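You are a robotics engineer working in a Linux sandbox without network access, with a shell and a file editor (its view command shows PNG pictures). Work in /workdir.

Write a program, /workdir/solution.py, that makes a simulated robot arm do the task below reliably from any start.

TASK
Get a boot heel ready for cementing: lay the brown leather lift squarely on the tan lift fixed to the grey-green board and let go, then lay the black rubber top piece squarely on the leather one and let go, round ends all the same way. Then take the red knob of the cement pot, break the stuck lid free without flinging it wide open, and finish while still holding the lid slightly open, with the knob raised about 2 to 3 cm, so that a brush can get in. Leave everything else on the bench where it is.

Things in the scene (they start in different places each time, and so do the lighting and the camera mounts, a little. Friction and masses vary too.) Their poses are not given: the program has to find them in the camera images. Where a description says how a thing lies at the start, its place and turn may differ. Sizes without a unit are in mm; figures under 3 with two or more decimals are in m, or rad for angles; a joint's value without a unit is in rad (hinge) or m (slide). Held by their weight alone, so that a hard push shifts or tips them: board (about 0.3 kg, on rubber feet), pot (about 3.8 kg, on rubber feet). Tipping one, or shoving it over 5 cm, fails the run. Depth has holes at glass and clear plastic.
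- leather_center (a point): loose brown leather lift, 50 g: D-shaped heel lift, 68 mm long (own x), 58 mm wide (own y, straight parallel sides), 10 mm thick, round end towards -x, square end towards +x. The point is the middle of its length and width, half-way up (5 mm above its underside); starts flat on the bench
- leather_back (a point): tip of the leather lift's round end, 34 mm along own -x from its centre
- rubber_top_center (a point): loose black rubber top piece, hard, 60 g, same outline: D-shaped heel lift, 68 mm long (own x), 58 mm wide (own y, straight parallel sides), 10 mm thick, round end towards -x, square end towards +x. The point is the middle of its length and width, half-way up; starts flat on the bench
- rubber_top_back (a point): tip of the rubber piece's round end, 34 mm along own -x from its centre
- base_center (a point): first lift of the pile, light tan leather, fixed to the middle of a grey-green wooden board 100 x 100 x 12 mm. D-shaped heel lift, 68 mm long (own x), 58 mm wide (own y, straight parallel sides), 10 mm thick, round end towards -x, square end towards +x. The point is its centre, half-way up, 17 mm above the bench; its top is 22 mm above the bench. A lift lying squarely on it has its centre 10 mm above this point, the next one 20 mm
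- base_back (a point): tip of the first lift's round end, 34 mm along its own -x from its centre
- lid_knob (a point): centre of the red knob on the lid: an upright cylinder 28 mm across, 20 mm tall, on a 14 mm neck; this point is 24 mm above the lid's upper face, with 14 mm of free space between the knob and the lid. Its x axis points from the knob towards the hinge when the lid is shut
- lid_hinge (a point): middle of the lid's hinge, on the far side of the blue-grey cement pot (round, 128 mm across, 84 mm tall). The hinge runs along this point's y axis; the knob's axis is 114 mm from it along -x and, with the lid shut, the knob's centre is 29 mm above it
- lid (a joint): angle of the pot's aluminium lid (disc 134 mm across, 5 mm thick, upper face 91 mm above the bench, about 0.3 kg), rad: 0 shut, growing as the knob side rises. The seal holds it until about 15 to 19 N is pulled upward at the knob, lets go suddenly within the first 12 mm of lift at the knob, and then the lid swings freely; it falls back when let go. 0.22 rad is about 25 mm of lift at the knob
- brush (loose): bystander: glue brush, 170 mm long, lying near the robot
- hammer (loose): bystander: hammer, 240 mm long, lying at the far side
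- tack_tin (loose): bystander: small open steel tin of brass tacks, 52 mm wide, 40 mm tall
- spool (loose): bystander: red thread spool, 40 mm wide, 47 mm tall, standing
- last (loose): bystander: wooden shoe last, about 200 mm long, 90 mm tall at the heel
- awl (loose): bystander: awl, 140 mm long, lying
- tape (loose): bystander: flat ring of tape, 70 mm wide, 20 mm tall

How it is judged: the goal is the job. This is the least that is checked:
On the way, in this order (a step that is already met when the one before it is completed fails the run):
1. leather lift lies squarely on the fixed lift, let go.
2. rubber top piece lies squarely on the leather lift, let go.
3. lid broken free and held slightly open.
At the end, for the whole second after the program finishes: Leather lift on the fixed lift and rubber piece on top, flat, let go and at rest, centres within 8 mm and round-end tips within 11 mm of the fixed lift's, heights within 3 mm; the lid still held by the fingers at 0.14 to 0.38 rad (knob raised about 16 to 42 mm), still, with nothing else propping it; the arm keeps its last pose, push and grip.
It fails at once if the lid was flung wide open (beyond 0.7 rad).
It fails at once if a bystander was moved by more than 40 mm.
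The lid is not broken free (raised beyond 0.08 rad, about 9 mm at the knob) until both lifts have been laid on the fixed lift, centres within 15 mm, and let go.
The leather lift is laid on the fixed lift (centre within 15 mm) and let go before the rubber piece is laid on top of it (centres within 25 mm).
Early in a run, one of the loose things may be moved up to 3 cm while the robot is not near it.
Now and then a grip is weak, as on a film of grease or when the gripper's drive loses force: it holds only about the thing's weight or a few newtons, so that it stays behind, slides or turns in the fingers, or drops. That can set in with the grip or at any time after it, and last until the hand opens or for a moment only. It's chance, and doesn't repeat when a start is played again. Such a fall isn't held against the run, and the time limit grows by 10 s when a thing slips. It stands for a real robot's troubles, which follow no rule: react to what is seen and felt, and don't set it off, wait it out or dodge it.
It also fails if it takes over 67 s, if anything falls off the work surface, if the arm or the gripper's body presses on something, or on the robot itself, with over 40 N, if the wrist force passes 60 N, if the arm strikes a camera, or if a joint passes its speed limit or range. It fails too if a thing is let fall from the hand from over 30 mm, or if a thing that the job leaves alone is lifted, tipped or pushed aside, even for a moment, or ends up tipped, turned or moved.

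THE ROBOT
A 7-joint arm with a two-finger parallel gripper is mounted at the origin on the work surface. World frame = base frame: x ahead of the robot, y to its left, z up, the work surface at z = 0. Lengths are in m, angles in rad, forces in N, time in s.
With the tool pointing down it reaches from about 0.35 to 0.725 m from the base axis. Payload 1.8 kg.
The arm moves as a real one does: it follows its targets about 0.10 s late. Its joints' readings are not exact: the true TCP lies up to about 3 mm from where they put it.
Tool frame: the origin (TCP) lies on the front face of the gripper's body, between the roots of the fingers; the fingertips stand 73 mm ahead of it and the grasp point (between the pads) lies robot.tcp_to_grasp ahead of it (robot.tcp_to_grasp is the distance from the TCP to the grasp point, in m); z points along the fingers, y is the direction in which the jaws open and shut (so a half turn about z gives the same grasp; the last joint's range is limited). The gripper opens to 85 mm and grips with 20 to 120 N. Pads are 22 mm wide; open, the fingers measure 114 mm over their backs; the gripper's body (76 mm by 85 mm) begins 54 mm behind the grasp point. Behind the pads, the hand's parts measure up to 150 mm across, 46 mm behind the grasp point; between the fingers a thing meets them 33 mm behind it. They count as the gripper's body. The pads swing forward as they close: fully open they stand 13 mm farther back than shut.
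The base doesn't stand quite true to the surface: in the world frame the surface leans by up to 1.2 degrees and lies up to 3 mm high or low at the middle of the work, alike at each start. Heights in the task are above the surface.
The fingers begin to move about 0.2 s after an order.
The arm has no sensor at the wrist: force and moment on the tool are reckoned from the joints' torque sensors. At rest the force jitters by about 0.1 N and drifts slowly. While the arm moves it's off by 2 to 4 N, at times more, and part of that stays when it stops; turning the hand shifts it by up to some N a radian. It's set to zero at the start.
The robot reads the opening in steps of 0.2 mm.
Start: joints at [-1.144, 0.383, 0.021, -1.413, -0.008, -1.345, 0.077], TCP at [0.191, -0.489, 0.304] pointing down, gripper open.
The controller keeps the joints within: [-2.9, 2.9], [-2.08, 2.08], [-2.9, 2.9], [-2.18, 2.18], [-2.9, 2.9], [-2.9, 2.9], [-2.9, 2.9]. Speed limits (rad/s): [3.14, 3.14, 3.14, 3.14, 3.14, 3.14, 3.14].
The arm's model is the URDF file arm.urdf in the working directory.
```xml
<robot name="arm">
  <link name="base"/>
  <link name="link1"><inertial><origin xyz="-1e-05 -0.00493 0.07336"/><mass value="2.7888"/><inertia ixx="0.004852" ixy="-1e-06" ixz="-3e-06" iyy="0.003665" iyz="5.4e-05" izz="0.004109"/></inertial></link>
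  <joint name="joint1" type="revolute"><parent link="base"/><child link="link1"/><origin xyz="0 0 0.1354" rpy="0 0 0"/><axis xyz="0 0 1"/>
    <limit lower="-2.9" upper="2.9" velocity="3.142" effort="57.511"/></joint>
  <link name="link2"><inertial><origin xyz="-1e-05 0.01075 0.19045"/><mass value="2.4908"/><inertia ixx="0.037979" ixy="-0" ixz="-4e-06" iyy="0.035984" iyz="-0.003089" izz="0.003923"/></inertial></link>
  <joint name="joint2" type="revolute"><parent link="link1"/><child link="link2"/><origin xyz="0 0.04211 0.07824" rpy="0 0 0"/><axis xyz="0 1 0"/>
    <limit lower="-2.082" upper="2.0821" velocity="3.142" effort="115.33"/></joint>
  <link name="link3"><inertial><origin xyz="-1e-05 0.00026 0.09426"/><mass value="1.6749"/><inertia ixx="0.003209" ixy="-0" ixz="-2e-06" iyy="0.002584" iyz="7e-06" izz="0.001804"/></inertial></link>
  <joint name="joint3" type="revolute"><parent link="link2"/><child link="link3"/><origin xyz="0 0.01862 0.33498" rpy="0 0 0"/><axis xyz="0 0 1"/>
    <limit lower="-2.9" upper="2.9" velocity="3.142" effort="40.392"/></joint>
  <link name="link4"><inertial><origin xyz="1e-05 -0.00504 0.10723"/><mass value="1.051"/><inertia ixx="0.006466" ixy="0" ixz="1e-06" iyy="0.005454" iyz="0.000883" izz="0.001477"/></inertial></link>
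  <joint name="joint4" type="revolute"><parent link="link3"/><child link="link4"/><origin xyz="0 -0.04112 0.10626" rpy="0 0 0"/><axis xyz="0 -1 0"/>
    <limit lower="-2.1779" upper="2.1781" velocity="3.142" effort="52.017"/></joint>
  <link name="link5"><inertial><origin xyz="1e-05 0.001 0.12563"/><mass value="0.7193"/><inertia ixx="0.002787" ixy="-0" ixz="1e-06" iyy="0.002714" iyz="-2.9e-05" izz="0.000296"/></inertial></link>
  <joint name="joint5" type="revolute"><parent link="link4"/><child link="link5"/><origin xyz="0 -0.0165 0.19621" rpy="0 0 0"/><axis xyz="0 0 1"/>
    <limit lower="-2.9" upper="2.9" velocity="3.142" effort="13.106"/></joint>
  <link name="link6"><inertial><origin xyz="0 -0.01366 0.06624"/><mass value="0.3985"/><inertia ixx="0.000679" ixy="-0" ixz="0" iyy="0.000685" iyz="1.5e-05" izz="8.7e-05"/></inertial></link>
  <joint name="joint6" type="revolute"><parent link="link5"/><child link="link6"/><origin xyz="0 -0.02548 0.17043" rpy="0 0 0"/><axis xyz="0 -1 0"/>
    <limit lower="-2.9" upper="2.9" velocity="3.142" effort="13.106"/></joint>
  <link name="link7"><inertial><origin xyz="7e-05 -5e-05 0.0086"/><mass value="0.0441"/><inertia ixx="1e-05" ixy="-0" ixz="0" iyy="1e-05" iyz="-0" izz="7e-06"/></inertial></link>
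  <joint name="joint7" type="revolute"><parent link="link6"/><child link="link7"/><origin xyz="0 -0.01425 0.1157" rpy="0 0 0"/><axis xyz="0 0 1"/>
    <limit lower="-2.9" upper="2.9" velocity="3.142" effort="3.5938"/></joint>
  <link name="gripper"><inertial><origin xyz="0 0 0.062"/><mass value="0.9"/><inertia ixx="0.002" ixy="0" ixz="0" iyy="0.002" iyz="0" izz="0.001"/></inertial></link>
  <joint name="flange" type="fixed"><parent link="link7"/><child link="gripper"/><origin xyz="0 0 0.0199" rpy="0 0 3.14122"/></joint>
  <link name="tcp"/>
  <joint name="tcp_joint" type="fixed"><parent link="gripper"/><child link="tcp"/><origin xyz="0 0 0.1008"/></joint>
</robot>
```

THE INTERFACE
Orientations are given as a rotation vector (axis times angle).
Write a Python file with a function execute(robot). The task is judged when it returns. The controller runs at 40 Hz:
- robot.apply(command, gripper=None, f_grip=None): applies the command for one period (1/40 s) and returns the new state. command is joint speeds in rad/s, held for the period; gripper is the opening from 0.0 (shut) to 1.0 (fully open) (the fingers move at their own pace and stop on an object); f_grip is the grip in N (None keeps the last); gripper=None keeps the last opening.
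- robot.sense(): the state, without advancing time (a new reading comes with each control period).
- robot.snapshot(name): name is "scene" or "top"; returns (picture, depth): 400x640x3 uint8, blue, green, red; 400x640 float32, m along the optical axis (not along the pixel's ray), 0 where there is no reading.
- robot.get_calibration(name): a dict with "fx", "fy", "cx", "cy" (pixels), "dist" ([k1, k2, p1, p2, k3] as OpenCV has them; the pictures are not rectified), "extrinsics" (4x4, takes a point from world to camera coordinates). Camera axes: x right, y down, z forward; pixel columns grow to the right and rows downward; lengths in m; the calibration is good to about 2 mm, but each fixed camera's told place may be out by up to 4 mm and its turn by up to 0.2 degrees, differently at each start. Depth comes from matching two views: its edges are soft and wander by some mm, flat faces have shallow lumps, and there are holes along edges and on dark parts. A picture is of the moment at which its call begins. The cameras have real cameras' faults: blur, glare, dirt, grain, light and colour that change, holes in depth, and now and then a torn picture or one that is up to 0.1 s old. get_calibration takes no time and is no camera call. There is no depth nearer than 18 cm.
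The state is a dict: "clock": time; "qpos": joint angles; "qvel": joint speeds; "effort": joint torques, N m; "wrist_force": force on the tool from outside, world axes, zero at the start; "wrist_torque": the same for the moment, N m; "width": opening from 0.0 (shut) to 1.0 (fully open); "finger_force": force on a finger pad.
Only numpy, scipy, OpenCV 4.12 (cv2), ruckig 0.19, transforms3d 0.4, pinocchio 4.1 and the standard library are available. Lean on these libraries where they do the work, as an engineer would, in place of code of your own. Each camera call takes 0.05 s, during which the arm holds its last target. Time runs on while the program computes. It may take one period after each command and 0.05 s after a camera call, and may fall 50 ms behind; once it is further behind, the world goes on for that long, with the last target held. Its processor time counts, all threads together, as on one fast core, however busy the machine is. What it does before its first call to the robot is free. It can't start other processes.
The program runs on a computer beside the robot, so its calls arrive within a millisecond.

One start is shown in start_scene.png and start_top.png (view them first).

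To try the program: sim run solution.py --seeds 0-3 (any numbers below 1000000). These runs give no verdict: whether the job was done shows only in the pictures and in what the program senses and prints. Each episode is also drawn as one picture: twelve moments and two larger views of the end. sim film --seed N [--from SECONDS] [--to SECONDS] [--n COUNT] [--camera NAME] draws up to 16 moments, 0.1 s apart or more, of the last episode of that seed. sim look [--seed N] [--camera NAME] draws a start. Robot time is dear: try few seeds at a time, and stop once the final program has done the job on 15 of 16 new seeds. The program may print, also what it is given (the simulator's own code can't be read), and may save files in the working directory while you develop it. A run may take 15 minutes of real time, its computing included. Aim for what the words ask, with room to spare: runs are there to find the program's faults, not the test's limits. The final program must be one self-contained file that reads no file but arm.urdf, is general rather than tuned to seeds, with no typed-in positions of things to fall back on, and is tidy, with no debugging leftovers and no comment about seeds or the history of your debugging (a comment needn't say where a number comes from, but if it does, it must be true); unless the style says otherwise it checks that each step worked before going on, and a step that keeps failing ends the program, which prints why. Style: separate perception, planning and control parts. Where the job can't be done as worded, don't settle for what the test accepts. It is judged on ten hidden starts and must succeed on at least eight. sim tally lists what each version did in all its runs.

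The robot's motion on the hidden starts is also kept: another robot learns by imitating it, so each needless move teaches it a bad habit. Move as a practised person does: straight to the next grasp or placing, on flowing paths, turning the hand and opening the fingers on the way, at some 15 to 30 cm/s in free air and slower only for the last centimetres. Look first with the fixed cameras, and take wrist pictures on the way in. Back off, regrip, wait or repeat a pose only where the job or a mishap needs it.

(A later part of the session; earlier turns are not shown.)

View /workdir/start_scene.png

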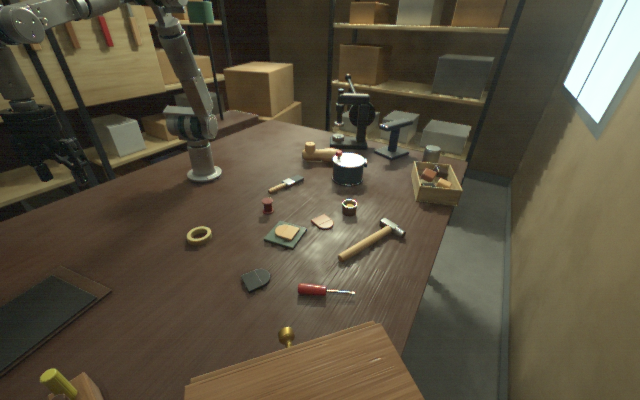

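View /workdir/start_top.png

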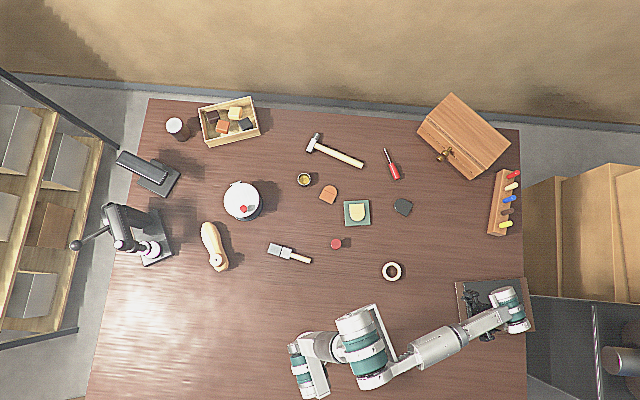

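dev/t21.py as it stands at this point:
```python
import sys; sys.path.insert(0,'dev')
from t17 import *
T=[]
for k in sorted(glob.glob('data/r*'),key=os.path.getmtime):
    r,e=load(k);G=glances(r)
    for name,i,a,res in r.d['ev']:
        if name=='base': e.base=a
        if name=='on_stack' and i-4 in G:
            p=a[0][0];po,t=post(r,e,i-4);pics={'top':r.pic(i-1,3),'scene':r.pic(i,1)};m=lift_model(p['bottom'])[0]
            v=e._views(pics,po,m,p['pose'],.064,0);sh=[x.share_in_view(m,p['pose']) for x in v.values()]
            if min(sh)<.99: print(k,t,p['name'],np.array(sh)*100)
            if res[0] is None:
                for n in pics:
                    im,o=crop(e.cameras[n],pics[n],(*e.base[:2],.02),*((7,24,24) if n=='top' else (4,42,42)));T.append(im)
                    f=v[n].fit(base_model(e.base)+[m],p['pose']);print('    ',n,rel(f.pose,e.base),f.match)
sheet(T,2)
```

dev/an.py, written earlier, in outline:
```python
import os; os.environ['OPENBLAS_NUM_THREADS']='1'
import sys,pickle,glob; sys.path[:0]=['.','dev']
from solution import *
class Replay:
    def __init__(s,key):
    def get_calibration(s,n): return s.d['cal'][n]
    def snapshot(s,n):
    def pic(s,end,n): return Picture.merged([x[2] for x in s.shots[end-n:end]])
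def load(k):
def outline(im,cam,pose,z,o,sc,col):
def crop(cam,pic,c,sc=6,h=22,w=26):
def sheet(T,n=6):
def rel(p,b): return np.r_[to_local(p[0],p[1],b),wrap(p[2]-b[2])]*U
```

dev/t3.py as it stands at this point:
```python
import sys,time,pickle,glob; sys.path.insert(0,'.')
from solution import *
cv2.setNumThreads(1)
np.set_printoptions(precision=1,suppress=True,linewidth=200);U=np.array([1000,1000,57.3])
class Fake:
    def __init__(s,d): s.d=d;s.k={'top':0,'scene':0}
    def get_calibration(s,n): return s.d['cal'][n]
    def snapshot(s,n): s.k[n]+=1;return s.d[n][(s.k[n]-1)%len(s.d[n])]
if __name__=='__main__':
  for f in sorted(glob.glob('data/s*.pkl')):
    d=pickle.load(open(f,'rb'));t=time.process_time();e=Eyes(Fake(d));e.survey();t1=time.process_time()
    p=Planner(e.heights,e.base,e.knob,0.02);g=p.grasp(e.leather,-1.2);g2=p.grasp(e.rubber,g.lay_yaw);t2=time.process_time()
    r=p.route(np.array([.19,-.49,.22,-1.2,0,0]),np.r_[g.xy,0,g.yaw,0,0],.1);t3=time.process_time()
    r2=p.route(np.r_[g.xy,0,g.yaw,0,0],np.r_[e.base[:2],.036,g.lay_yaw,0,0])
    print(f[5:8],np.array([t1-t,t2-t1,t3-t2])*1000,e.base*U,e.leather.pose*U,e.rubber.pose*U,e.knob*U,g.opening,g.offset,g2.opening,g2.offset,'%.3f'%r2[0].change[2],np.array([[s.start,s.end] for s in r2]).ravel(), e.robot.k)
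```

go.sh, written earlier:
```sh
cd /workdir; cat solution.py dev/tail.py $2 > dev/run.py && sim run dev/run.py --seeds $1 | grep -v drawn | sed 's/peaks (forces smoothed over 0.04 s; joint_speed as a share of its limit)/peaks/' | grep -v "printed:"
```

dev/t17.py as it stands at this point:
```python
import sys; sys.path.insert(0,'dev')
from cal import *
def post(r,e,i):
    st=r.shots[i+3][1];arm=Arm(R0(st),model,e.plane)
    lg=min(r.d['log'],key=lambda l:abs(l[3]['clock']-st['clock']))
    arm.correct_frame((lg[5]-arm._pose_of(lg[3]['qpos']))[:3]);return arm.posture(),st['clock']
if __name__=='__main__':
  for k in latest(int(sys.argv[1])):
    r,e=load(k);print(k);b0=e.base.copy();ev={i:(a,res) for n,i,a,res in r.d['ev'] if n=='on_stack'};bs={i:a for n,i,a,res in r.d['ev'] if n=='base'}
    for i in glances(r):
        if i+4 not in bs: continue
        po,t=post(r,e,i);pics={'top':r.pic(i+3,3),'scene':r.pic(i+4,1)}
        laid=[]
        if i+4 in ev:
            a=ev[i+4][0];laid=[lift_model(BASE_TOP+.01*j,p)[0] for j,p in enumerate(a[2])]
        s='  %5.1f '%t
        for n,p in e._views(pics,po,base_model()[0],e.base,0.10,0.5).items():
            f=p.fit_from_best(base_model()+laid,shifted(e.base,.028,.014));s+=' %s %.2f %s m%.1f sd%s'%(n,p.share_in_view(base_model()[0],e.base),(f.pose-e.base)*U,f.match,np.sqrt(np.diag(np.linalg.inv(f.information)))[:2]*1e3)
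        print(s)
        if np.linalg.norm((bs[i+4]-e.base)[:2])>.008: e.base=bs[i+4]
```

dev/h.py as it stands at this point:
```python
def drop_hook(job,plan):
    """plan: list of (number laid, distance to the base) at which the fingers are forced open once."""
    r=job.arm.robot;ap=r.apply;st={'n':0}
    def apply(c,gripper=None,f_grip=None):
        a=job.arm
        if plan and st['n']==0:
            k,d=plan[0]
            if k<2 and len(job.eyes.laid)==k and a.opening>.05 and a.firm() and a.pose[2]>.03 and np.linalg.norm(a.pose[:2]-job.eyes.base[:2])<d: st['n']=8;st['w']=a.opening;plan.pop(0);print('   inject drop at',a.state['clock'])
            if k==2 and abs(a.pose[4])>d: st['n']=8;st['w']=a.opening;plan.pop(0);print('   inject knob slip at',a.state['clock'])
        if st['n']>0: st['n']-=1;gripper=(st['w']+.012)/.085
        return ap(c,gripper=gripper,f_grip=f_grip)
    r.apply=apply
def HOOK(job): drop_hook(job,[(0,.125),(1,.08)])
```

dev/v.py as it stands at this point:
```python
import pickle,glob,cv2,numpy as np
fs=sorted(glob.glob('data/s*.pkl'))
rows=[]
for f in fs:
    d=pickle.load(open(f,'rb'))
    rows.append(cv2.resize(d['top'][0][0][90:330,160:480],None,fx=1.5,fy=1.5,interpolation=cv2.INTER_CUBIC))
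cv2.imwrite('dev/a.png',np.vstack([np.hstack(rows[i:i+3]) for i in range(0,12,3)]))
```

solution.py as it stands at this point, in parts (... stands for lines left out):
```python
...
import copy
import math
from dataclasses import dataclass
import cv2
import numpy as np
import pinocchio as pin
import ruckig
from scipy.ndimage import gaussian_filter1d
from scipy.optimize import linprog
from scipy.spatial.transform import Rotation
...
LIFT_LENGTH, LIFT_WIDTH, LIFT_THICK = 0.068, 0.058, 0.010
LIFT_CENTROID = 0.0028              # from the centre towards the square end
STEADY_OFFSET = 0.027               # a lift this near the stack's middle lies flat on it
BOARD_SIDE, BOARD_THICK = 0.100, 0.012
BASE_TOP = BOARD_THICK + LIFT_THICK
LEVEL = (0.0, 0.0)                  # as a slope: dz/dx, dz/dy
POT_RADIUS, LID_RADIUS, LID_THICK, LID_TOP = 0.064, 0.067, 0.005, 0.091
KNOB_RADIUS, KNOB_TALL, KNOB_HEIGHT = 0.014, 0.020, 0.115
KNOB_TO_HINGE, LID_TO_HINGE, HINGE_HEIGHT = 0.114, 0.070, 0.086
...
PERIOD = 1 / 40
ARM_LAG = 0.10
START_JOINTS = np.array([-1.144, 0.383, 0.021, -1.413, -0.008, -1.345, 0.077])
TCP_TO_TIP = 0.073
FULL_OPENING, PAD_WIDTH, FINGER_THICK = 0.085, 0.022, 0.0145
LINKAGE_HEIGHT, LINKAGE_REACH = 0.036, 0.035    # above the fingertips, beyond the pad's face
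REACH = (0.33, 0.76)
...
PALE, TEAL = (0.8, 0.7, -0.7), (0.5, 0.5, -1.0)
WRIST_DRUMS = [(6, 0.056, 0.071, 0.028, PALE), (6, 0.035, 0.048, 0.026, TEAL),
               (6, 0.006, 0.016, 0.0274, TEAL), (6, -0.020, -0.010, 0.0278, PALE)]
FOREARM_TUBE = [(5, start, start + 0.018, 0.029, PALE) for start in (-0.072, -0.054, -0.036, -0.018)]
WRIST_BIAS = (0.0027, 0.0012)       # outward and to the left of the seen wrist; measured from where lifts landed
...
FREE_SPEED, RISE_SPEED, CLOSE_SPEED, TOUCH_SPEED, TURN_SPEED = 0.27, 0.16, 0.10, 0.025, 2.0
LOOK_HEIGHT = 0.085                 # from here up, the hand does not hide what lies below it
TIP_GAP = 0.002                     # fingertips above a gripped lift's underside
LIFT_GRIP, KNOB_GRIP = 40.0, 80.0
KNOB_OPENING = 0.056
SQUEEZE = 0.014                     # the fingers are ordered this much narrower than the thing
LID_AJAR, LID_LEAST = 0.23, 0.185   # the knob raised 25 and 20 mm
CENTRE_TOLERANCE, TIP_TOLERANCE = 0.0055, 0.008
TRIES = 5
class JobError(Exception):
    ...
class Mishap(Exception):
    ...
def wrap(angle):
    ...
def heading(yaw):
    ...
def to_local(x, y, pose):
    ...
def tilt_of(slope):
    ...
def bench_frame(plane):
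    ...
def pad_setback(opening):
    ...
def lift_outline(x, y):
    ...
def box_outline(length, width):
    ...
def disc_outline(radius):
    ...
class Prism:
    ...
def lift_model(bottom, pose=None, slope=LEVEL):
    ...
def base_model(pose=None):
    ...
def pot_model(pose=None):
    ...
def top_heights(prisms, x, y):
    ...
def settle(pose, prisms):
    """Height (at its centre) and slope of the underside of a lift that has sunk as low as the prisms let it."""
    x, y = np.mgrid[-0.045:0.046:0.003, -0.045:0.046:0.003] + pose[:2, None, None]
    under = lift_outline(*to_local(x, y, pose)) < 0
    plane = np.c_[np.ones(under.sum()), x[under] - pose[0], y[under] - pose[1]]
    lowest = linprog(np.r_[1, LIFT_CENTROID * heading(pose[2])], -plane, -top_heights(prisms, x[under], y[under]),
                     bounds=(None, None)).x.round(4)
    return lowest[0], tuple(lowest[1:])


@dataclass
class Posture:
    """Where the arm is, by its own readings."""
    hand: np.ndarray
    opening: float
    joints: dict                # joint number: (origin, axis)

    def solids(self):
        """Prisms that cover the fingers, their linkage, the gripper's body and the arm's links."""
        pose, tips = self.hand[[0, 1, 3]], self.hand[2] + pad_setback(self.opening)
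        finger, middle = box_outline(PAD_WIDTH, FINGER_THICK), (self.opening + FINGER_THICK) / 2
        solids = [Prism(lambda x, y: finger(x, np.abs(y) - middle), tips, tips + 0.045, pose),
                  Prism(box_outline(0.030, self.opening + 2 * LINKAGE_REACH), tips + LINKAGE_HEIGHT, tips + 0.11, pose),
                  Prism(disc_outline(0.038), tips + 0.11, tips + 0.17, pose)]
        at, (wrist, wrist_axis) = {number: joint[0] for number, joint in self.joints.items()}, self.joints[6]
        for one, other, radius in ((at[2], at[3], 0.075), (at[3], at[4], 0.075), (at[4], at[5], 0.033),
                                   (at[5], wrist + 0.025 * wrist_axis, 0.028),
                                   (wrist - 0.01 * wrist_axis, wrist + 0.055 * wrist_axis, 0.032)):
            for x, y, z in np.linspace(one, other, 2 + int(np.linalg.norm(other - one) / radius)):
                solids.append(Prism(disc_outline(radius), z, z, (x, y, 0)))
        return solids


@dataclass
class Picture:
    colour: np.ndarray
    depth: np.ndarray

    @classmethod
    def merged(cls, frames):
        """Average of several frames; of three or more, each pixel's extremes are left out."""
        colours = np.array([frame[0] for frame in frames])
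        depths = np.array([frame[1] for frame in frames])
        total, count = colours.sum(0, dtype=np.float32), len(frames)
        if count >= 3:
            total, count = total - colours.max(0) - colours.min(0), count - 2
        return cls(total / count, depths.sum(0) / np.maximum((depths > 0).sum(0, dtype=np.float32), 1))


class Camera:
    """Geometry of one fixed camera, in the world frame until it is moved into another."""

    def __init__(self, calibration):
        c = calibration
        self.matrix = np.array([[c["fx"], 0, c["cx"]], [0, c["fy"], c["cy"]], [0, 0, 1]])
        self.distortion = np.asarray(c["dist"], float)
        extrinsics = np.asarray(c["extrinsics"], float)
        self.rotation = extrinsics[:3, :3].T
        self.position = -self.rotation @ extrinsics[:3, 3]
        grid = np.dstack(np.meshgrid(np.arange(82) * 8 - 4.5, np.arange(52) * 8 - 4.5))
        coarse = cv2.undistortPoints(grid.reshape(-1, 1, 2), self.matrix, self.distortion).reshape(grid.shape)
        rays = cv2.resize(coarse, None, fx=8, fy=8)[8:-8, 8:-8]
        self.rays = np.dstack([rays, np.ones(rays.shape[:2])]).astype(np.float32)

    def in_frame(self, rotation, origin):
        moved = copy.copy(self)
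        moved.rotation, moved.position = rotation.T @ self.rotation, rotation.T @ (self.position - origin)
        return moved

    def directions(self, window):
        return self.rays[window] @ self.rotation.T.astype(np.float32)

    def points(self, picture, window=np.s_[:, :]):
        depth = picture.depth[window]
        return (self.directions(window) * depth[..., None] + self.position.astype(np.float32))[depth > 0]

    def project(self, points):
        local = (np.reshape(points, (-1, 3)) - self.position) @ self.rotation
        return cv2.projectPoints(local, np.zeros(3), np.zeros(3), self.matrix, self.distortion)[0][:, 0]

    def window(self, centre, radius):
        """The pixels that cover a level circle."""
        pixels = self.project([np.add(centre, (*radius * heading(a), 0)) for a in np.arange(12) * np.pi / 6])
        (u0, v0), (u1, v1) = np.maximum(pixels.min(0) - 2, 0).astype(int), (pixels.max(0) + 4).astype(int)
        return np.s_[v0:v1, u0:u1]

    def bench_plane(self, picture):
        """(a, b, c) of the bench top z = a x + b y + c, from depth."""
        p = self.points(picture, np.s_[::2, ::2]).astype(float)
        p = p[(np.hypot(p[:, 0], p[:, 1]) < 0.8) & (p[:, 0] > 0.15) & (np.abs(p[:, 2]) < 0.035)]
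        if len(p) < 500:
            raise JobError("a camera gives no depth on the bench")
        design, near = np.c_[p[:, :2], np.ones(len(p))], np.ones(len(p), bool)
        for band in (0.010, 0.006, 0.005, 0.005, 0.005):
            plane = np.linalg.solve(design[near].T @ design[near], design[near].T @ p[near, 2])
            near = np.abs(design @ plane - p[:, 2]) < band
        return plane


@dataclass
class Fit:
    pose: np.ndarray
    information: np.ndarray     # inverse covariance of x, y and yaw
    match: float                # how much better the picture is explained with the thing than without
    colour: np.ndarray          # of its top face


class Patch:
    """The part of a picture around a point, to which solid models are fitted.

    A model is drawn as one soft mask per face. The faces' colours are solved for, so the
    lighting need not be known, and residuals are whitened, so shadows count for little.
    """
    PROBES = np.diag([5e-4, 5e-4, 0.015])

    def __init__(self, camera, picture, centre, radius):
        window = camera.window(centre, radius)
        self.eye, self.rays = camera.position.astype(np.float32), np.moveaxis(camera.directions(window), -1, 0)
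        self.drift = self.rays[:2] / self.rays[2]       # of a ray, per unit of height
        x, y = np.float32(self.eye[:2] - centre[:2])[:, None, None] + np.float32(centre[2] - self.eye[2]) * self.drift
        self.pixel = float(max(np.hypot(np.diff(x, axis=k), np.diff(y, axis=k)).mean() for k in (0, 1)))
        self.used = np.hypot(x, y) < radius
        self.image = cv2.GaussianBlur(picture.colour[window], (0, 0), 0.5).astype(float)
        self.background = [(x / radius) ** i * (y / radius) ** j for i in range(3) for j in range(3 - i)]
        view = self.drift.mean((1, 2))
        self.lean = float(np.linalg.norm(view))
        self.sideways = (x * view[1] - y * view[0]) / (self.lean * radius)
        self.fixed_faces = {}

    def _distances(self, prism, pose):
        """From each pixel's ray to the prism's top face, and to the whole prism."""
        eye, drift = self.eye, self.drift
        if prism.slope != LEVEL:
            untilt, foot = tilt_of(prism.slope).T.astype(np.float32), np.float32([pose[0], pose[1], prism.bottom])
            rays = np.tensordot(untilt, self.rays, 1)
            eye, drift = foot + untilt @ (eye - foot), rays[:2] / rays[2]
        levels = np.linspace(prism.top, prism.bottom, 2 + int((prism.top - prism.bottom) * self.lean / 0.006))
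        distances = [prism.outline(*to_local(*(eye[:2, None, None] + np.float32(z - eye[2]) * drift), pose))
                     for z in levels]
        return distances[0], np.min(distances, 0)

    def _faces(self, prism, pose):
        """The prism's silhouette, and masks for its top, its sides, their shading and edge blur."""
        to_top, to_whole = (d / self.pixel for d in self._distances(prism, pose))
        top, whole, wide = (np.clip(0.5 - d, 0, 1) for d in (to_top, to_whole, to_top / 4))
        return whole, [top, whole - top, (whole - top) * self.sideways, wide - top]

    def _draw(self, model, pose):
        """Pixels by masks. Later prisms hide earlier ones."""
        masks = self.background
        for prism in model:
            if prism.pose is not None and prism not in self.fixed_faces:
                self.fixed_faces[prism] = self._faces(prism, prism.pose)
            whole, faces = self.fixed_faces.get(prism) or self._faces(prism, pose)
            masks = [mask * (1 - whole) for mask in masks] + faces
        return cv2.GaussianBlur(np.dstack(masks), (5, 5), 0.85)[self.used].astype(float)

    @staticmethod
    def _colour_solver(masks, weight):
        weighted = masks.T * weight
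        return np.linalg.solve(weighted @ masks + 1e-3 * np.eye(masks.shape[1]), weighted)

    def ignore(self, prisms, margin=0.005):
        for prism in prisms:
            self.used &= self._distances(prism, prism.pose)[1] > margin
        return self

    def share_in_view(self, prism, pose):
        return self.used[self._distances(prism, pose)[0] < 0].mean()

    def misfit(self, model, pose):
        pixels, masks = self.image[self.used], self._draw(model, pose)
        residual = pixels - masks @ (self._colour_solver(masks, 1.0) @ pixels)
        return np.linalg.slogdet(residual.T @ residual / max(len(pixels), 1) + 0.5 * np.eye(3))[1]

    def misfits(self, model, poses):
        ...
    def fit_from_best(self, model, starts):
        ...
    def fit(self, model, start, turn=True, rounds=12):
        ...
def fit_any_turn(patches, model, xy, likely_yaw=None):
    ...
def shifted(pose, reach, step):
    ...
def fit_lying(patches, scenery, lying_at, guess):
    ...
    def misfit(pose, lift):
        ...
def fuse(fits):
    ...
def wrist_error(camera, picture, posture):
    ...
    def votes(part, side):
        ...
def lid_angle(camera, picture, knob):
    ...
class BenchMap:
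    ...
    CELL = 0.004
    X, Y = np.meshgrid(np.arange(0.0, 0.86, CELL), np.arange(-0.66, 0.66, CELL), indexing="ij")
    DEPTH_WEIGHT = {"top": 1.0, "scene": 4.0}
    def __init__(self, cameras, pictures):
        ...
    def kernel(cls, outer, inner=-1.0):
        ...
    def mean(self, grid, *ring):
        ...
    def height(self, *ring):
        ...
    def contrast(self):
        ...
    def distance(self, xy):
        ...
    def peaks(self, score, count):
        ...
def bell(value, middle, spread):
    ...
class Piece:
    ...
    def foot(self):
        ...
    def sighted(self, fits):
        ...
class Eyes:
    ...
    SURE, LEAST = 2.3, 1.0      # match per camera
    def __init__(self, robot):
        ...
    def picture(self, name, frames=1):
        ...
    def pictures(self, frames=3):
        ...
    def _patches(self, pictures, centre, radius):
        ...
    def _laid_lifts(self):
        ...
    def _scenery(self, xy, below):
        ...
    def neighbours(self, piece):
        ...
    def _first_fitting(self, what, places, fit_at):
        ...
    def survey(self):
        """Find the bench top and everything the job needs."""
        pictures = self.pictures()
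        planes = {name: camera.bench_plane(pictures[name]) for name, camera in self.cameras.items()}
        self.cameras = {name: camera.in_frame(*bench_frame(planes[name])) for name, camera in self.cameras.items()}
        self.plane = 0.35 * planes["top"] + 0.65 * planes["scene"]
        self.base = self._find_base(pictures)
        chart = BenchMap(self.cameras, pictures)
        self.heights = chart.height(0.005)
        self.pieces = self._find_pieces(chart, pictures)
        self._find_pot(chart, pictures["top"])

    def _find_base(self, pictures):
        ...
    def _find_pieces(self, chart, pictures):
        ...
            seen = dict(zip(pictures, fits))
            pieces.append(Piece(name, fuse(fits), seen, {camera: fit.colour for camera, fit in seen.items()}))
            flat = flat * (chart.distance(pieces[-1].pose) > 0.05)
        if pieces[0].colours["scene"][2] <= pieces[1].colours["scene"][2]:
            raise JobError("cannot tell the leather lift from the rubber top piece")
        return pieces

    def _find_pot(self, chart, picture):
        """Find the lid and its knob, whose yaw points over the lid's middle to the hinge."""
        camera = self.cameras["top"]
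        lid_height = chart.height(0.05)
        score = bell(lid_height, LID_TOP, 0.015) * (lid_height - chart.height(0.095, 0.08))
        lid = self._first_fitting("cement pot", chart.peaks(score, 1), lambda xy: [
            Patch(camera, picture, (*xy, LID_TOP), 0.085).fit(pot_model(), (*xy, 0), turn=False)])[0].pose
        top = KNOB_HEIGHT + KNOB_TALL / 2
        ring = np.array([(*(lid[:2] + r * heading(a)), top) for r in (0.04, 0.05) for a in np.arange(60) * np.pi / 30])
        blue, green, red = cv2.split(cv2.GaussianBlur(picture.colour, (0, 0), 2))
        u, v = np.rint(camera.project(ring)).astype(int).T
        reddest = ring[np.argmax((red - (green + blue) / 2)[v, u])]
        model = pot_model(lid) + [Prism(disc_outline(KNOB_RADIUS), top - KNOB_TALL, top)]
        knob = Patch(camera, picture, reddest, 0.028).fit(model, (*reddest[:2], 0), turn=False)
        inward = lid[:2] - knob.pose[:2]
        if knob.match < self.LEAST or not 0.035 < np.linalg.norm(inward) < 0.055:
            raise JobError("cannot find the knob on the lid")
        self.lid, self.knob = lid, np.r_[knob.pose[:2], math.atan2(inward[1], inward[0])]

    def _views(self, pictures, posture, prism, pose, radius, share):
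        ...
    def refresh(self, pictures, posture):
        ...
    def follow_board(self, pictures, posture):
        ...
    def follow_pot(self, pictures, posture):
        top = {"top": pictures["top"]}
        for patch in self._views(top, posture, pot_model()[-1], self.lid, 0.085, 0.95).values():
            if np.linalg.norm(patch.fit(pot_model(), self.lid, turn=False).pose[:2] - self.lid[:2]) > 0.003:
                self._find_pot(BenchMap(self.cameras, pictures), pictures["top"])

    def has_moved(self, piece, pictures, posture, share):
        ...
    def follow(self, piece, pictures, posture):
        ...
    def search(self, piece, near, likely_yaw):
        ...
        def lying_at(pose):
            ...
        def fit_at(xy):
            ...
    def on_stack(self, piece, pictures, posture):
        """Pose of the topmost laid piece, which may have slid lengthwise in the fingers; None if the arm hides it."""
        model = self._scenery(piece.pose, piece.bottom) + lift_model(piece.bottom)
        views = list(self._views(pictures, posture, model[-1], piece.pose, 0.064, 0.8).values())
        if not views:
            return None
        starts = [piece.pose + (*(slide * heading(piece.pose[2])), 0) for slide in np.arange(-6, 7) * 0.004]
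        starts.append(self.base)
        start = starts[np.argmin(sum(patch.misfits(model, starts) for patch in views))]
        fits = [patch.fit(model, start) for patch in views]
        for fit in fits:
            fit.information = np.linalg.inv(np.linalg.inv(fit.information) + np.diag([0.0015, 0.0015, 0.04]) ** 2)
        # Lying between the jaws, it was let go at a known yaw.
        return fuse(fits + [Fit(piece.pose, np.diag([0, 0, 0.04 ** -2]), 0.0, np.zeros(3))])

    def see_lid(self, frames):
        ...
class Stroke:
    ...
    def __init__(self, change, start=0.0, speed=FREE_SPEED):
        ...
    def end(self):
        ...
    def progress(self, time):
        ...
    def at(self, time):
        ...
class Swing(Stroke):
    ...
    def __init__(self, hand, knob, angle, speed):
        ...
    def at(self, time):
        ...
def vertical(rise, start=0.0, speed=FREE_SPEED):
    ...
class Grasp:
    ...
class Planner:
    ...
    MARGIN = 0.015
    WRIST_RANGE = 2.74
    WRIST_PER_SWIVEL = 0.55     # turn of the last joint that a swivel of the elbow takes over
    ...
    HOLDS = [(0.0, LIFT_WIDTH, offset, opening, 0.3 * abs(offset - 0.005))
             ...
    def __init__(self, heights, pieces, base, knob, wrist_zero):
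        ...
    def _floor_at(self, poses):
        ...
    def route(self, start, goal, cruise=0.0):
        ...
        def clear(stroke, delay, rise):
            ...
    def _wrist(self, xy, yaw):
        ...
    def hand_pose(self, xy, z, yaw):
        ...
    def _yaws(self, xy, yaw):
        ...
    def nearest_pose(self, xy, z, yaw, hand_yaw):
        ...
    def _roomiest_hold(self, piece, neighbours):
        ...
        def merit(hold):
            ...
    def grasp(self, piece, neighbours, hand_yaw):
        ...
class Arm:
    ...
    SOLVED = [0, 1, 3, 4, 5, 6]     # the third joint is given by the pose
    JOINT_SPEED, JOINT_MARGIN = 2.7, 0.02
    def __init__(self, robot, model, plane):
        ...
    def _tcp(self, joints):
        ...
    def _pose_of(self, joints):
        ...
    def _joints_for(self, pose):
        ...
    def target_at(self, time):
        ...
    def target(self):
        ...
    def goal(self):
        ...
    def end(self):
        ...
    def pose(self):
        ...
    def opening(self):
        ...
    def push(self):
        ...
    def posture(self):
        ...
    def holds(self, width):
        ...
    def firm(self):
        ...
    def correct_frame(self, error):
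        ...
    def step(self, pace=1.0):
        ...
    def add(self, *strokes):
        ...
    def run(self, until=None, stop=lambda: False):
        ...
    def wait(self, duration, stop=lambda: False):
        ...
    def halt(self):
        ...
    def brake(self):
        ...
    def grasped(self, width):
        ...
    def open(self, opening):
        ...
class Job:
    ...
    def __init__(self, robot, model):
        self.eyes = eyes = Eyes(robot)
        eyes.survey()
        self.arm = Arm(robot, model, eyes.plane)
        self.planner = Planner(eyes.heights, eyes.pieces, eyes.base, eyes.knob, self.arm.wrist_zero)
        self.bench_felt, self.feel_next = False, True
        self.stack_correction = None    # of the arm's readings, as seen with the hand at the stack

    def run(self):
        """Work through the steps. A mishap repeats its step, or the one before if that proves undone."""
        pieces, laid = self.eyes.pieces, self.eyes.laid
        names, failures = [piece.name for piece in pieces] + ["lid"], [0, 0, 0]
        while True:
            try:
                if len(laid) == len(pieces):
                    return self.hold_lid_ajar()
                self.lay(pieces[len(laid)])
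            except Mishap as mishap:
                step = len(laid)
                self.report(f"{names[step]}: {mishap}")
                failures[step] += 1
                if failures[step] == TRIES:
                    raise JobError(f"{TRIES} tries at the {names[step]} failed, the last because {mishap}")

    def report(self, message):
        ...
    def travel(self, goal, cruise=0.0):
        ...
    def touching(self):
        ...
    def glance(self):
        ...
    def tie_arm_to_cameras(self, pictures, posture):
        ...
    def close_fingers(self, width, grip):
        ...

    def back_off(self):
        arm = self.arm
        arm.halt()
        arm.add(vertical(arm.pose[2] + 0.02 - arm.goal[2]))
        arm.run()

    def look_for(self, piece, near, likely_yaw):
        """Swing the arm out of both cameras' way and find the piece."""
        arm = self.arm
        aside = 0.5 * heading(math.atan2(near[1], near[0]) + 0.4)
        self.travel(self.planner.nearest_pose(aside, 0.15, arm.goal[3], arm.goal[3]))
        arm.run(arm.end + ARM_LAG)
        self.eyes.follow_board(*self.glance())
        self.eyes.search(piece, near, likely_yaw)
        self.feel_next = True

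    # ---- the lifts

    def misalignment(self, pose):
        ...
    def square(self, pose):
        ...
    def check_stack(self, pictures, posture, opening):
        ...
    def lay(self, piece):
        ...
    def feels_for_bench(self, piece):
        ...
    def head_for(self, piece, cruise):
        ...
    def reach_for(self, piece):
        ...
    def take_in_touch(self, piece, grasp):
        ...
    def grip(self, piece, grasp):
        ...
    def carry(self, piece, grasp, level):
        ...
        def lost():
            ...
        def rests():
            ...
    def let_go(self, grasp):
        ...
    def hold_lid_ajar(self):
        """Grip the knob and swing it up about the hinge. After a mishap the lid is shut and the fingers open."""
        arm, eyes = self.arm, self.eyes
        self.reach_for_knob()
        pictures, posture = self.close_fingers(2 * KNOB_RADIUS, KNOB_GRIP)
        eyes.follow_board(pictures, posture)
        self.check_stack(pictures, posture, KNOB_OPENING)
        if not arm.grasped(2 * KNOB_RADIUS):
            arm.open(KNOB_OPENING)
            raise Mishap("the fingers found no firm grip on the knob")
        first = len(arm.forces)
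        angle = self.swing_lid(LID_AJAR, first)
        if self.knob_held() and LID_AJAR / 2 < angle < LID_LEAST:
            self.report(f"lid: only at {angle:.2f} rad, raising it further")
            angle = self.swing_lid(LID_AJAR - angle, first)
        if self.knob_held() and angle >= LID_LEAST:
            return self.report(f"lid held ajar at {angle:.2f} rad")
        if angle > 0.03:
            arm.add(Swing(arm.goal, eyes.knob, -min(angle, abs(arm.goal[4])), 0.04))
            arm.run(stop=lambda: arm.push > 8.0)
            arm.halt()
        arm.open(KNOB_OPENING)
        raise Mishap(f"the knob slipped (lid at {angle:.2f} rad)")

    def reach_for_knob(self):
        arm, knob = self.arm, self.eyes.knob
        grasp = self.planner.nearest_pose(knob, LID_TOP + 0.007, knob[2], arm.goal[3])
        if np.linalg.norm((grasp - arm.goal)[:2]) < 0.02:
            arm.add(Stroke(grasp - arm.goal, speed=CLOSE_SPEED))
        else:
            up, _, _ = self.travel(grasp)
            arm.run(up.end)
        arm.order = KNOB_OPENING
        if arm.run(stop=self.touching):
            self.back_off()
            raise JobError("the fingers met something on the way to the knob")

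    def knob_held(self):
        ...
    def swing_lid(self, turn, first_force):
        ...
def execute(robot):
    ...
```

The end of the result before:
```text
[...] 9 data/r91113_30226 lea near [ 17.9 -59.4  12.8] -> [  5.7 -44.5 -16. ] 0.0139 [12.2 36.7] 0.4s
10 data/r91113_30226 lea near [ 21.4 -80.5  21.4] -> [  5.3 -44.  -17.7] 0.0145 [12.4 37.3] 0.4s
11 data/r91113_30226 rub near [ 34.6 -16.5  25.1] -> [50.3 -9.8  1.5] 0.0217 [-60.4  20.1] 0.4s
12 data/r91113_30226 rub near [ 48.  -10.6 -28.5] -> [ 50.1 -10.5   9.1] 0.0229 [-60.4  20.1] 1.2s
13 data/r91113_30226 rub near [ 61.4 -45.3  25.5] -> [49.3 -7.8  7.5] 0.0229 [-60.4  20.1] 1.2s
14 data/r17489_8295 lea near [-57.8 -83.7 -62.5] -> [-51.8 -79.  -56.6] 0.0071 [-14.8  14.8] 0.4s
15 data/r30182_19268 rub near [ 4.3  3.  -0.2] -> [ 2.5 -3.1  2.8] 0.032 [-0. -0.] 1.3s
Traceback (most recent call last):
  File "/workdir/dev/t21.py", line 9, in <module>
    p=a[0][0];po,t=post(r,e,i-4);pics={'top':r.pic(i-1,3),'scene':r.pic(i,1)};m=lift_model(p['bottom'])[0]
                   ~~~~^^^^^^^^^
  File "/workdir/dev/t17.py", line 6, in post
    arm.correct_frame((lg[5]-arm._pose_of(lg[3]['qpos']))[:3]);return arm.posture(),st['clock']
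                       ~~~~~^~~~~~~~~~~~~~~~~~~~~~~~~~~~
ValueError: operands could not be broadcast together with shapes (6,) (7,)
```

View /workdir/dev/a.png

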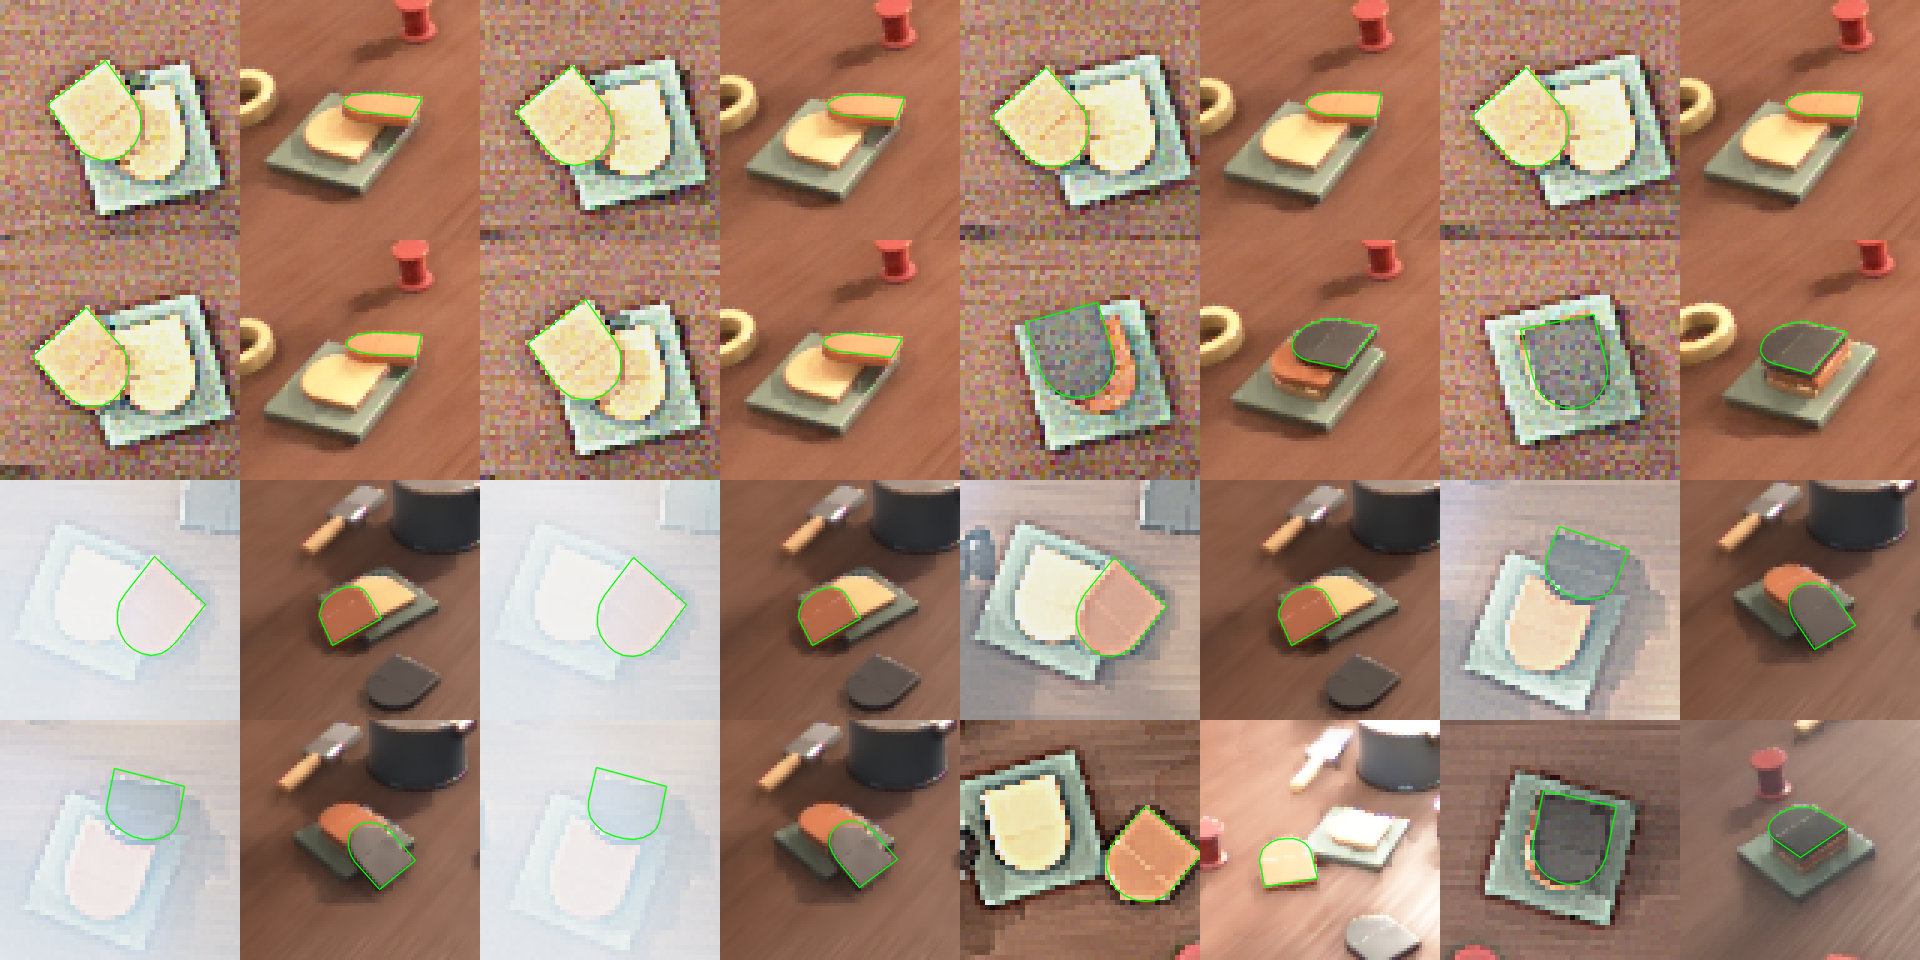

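```bash
cd /workdir && sed -i "s/(lg\[5\]-arm._pose_of(lg\[3\]\['qpos'\]))\[:3\]/lg[5][:3]-arm._pose_of(lg[3]['qpos'])[:3]/" dev/t17.py; python3 dev/t21.py
```

View /workdir/dev/a.png

```text
data/r17489_8295 14.9 leather lift [100.    1.2]
data/r91113_30226 24.5 leather lift [44.6  0. ]
     top [-0.6 -0.5 -0.8] 0.5396997372173367
     scene [-17.1  16.   -1.7] 0.03477528167661692
```

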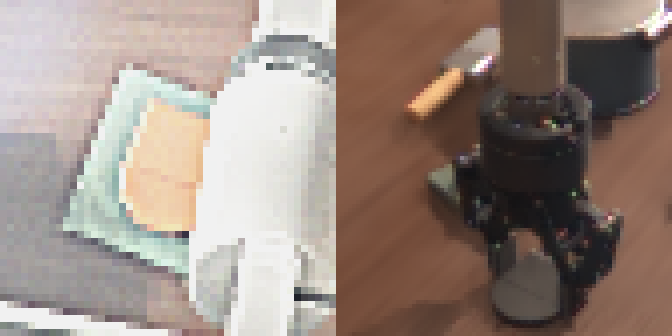

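```bash
cd /workdir && python3 - <<'E'
s=open('solution.py').read()
def rep(a,b,n=1):
    global s
    assert s.count(a)==n,(s.count(a),a)
    s=s.replace(a,b)
rep("""        views = list(self._views(pictures, posture, model[-1], piece.pose, 0.064, 0.8).values())
        if not views:
            return None
""","""        for share in (0.8, 0.4):
            views = list(self._views(pictures, posture, model[-1], piece.pose, 0.064, share).values())
            if views:
                break
        else:
            return None
""")
open('solution.py','w').write(s)
E
mk(){ cat dev/hk.py > dev/h.py; echo "def HOOK(job): drop_hook(job,$1)" >> dev/h.py; }
mk "[(0,.125),(1,.08)]"; sh dev/go.sh 11 dev/h.py; echo "def HOOK(job): Planner.HOLDS=Planner.HOLDS[-1:]" > dev/h.py; sh dev/go.sh 12 dev/h.py; python3 dev/an.py 2
```

View /workdir/dev/a.png

```text
seed 11: ran (28.12 s, 1.38 s of it while the program computed)
  peaks: {'wrist_N': 18.94, 'joint_speed': 0.73}
       inject drop at 5.1667
      7.0 s  leather lift: it slipped out of the fingers
     14.6 s  leather lift laid: centre 1.2 mm and tip 1.1 mm off
       inject drop at 15.5417
     17.4 s  rubber top piece: it slipped out of the fingers
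     24.1 s  rubber top piece laid: centre 1.6 mm and tip 0.8 mm off
     25.4 s  lid held ajar at 0.23 rad
    saved r91113_6264
1 run
seed 12: ran (19.88 s, 0.48 s of it while the program computed)
  peaks: {'wrist_N': 14.15, 'joint_speed': 0.73}
       board moved [20.2  8.8 -0. ]
     10.2 s  leather lift laid: centre 3.8 mm and tip 4.6 mm off
     15.9 s  rubber top piece laid: centre 0.6 mm and tip 0.9 mm off
     17.2 s  lid held ajar at 0.21 rad
    saved r30664_10463
1 run
data/r91113_6264 base [502.2 -23.6 341.2] L [ 455.4 -299.1  214.5] R [ 593.  -124.6   84.4]
     3.9 wrist [ 451.2 -300.5   -4.2 -145. ] [-1.8 -1.7]
     7.6 search leather lift [  6.1 -43.4 -17.6] 15.3 (np.float64(0.131), np.float64(0.3929))
     9.8 wrist [498.1 -69.9  12.6 -36.3] [0.3 1.3]
    11.6 wrist [507.1 -24.5  21.2 -19.2] [ 0.  -1.4]
    14.5 wrist [ 593.6 -120.1   -4.3   84.2] [-1.4  0.1]
    14.5 on_stack leather lift [-0.6 -1.  -0. ]
    17.9 search rubber top piece [ 50.3 -11.    1.3] 22.0 (np.float64(-0.6275), np.float64(0.2092))
    20.2 wrist [549.1 -51.9  17.3 -17.5] [-1.2  0.2]
    21.9 wrist [506.9 -23.9  32.1 -18.5] [-0.2  0.1]
    24.0 on_stack rubber top piece [-0.5  1.5  1.5]
    25.4 lid_angle 0.23499999999999988 pitch 0.23
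data/r30664_10463 base [ 596.7 -189.1  347.5] L [682.3  -4.6 200.2] R [549.8 114.8 279.8]
     4.8 wrist [681.1  -6.6  -6.6 -69.6] [2.  2.2]
     7.6 wrist [ 617.7 -180.5   15.3   77.5] [ 0.9 -1.4]
    10.2 wrist [550.2 114.5  -4.    9.7] [-0.1  2.7]
    10.2 on_stack leather lift [ 1.8 -3.3  1.6]
    12.9 wrist [ 617.6 -178.3   27.6   77.5] [-0.3 -0.1]
    15.8 on_stack rubber top piece [ 0.6  0.3 -0.7]
    17.2 lid_angle 0.21499999999999986 pitch 0.23
```

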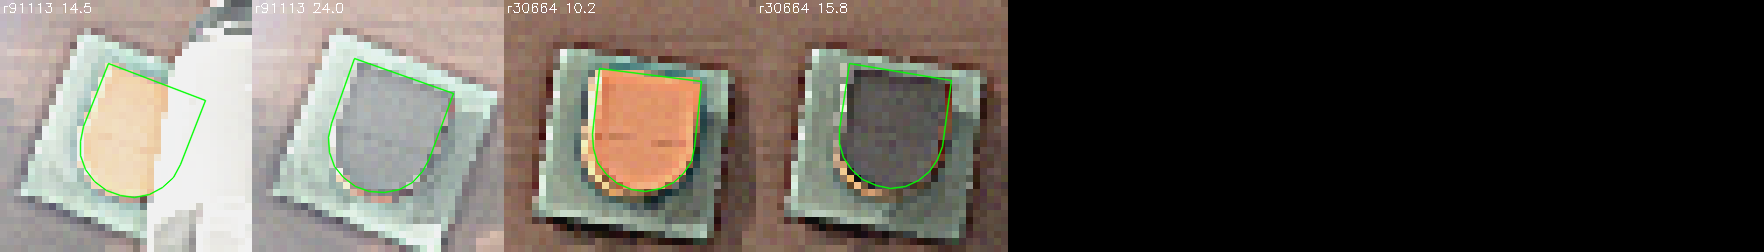

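```bash
cd /workdir && python3 - <<'E'
s=open('solution.py').read()
def rep(a,b,n=1):
    global s
    assert s.count(a)==n,(s.count(a),a)
    s=s.replace(a,b)
rep("""        self.eyes = eyes = Eyes(robot)
        eyes.survey()
""","""        self.eyes = eyes = self.first_look(robot)
""")
rep('''    def run(self):
        """Work through''','''    @staticmethod
    def first_look(robot):
        """Survey the bench, with fresh pictures if something is not made out."""
        for tries_left in reversed(range(TRIES)):
            eyes = Eyes(robot)
            try:
                eyes.survey()
                return eyes
            except JobError:
                if not tries_left:
                    raise

    def run(self):
        """Work through''')
rep('''    def look_for(self, piece, near, likely_yaw):
        """Swing the arm out of both cameras' way and find the piece."""
        arm = self.arm
        aside = 0.5 * heading(math.atan2(near[1], near[0]) + 0.4)
        self.travel(self.planner.nearest_pose(aside, 0.15, arm.goal[3], arm.goal[3]))
        arm.run(arm.end + ARM_LAG)
        self.eyes.follow_board(*self.glance())
''','''    def stand_aside(self, place, swing):
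        """Swing the arm about its base, away from a place that the cameras are to see."""
        arm = self.arm
        aside = 0.5 * heading(math.atan2(place[1], place[0]) + swing)
        self.travel(self.planner.nearest_pose(aside, 0.15, arm.goal[3], arm.goal[3]))
        arm.run(arm.end + ARM_LAG)

    def look_for_knob(self):
        self.stand_aside(self.eyes.lid, -0.5)
        self.eyes.find_pot(self.eyes.pictures())

    def look_for(self, piece, near, likely_yaw):
        self.stand_aside(near, 0.4)
        self.eyes.follow_board(*self.glance())
''')
rep("""        self._find_pot(chart, pictures["top"])

""","""        self.find_pot(pictures, chart)

""")
rep("""    def _find_pot(self, chart, picture):""","""    def find_pot(self, pictures, chart=None):""")
rep("""        camera = self.cameras["top"]
        lid_height""","""        camera, picture, chart = self.cameras["top"], pictures["top"], chart or BenchMap(self.cameras, pictures)
        lid_height""")
rep("""self._find_pot(BenchMap(self.cameras, pictures), pictures["top"])""","self.find_pot(pictures)")
rep("""        if not arm.grasped(2 * KNOB_RADIUS):
            arm.open(KNOB_OPENING)
""","""        if not arm.grasped(2 * KNOB_RADIUS):
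            missed = not arm.holds(2 * KNOB_RADIUS)
            arm.open(KNOB_OPENING)
            if missed:
                self.look_for_knob()
""")
rep("""            raise JobError("the fingers met something on the way to the knob")""","""            self.look_for_knob()
            raise Mishap("the fingers met something on the way to the knob")""")
open('solution.py','w').write(s)
E
cat > dev/t22.py <<'E'
import sys,time; sys.path.insert(0,'dev')
from an import *
from t3 import Fake
import solution
def margins(patches,model,fits):
    p=fuse(fits);out=[]
    for d in(np.pi/2,np.pi,-np.pi/2):
        y=p[2]+d;st=np.r_[p[:2]+LIFT_CENTROID*(heading(p[2])-heading(y)),y]
        fs=[pa.fit(model,st) for pa in patches]
        out.append([f0.match-f.match if abs(wrap(f.pose[2]-p[2]))>.5 else 9 for f0,f in zip(fits,fs)])
    out=np.array(out);return out[out.sum(1).argmin()]
fa=solution.fit_any_turn
def spy(patches,model,xy,l=None):
    f=fa(patches,model,xy,l);print(np.array([x.match for x in f]),margins(patches,model,f),end='  |  ');return f
solution.fit_any_turn=spy
for f in sorted(glob.glob('data/s*.pkl')):
    print(f[5:8],end=' ');d=pickle.load(open(f,'rb'));e=Eyes(Fake(d));e.survey();print()
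for k in latest(16): print(k[5:11],end=' ');load(k);print()
E
python3 dev/t22.py
```

```text
s00 [3.4 5.5] [0.7 1.9]  |  [3.1 4.2] [2.  2.2]  |  [2.5 2.8] [1.3 1.6]  |  
s01 [5.2 3.6] [2.  1.1]  |  [3.3 2.4] [2.3 1.1]  |  [2.2 1.6] [1.  0.5]  |  [0.7 1.3] [-0.3  0.3]  |  [0.8 0.7] [0.  0.1]  |  [0.4 0.5] [-0.3 -0.6]  |  
s02 [3.9 3.5] [1.  0.9]  |  [2.8 3.5] [1.8 1.6]  |  [2.1 2.8] [1.2 1.3]  |  
s03 [3.3 4.7] [0.9 1.1]  |  [2.3 3.8] [1.2 2. ]  |  [0.8 2. ] [0.3 0.7]  |  [0.7 0.5] [ 0. -0.]  |  [0.2 0.8] [-0.1 -0.1]  |  [0.5 0.8] [0.2 0. ]  |  
s04 [4.8 4.3] [1.2 1.4]  |  [2.5 3.1] [1.4 1.7]  |  [3.  2.1] [1.9 1.1]  |  
s05 [5.5 4.8] [2.1 1.2]  |  [2.7 3.4] [1.8 1.8]  |  [2.4 3. ] [1.5 1.7]  |  
s06 [5.2 6.2] [1.8 3. ]  |  [3.1 3.1] [2.  1.9]  |  [2.6 1.7] [1.8 0.9]  |  [0.7 0.6] [-0.  -0.3]  |  [0.  1.1] [-0.1  0.3]  |  [1.2 1.4] [-0.   0.3]  |  
s07 [3.7 4.3] [0.7 0.9]  |  [3.  3.9] [1.8 2.2]  |  [2.6 3.7] [1.8 1.2]  |  
s08 [3.4 3.2] [1. 1.]  |  [2.  2.8] [1.3 1.5]  |  [1.2 1.5] [0.7 0.7]  |  [0.5 0.7] [0. 0.]  |  [0.6 0.8] [-0.1  0.1]  |  [0.1 0.6] [0.  0.1]  |  
s08 [2.5 4.9] [0.4 1.6]  |  [1.8 3. ] [1.3 1.2]  |  [0.8 2.6] [0.2 1. ]  |  [0.6 1. ] [0.  0.1]  |  [0.7 1.1] [-0.  -0.1]  |  [0.1 0.6] [ 0. -0.]  |  
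s10 [3.5 5.5] [0.8 1.6]  |  [3.  4.2] [2.  2.5]  |  [1.8 3.1] [1.1 2. ]  |  
s11 [4.4 5.3] [1.2 1.8]  |  [3.  2.5] [1.9 1.2]  |  [2.4 2.5] [1.5 1.4]  |  
r26815 [5.2 6.2] [1.8 2.9]  |  [3.  3.1] [2.  1.9]  |  [2.6 2. ] [1.8 1.1]  |  [0.7 0.6] [-0.  -0.3]  |  [0.2 1.1] [0.  0.2]  |  [1.2 1.4] [-0.   0.3]  |  
r89840 [5.3 4.8] [2.  1.2]  |  [2.7 3.5] [1.7 1.9]  |  [2.4 2.9] [1.4 1.6]  |  
r94198 [3.7 3.2] [1.1 1. ]  |  [2.2 2.8] [1.4 1.5]  |  [1.3 1.6] [0.8 0.7]  |  [0.5 0.7] [-0.  -0.3]  |  [0.7 0.7] [ 0.1 -0.1]  |  [0.1 0.5] [0.  0.1]  |  
r73451 [4.8 4.2] [1.2 1.2]  |  [2.5 3. ] [1.4 1.5]  |  [3.  2.1] [1.9 1.1]  |  
r17330 [3.6 4.6] [1.  1.1]  |  [2.5 3.8] [1.4 2. ]  |  [1.  1.9] [0.4 0.7]  |  [0.7 0.7] [-0.   0.1]  |  [0.1 0.8] [-0.   0.3]  |  [0.5 0.7] [ 0.2 -0. ]  |  
r20401 [3.9 3.5] [1.  0.9]  |  [2.8 3.5] [1.8 1.6]  |  [2.1 2.8] [1.2 1.4]  |  
r97535 [3.5 5.4] [0.7 1.8]  |  [3.1 4.3] [2.  2.3]  |  [2.6 2.9] [1.3 1.6]  |  
r30907 [5.  3.8] [1.9 1.2]  |  [3.3 2.4] [2.3 1.1]  |  [2.2 1.6] [1.1 0.5]  |  [0.8 1.3] [ 0.1 -0. ]  |  [0.7 0.7] [-0.1 -0.1]  |  [0.8 0.9] [ 0.1 -0.4]  |  
r17489 [3.7 4.3] [0.7 0.9]  |  [3.  3.9] [1.8 2.2]  |  [2.4 3.7] [1.7 1.2]  |  
r57337 [2.6 4.9] [0.5 1.7]  |  [1.9 3.1] [1.2 1.2]  |  [1.  2.6] [0.3 1. ]  |  [0.7 1.2] [-0.   0.1]  |  [0.6 1.1] [-0.   0.2]  |  [0.1 0.7] [0.1 0. ]  |  
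r30182 [4.5 5.3] [1.2 1.9]  |  [3.1 2.5] [1.9 1.2]  |  [2.6 2.6] [1.6 1.4]  |  
r57337 [2.6 4.9] [0.5 1.7]  |  [1.9 3.1] [1.2 1.2]  |  [1.  2.6] [0.3 1. ]  |  [0.7 1.2] [-0.   0.1]  |  [0.6 1.1] [-0.   0.2]  |  [0.1 0.7] [0.1 0. ]  |  
r91113 [3.5 5.4] [0.8 1.6]  |  [2.9 4.2] [1.9 2.5]  |  [1.8 3.1] [1.  1.9]  |  
r91113 [3.5 5.4] [0.8 1.6]  |  [2.9 4.2] [1.9 2.5]  |  [1.8 3.1] [1.  1.9]  |  
r30664 [4.  5.1] [1.1 1.6]  |  [2.7 2.8] [1.5 1.4]  |  [1.9 2.8] [1.  1.3]  |
```

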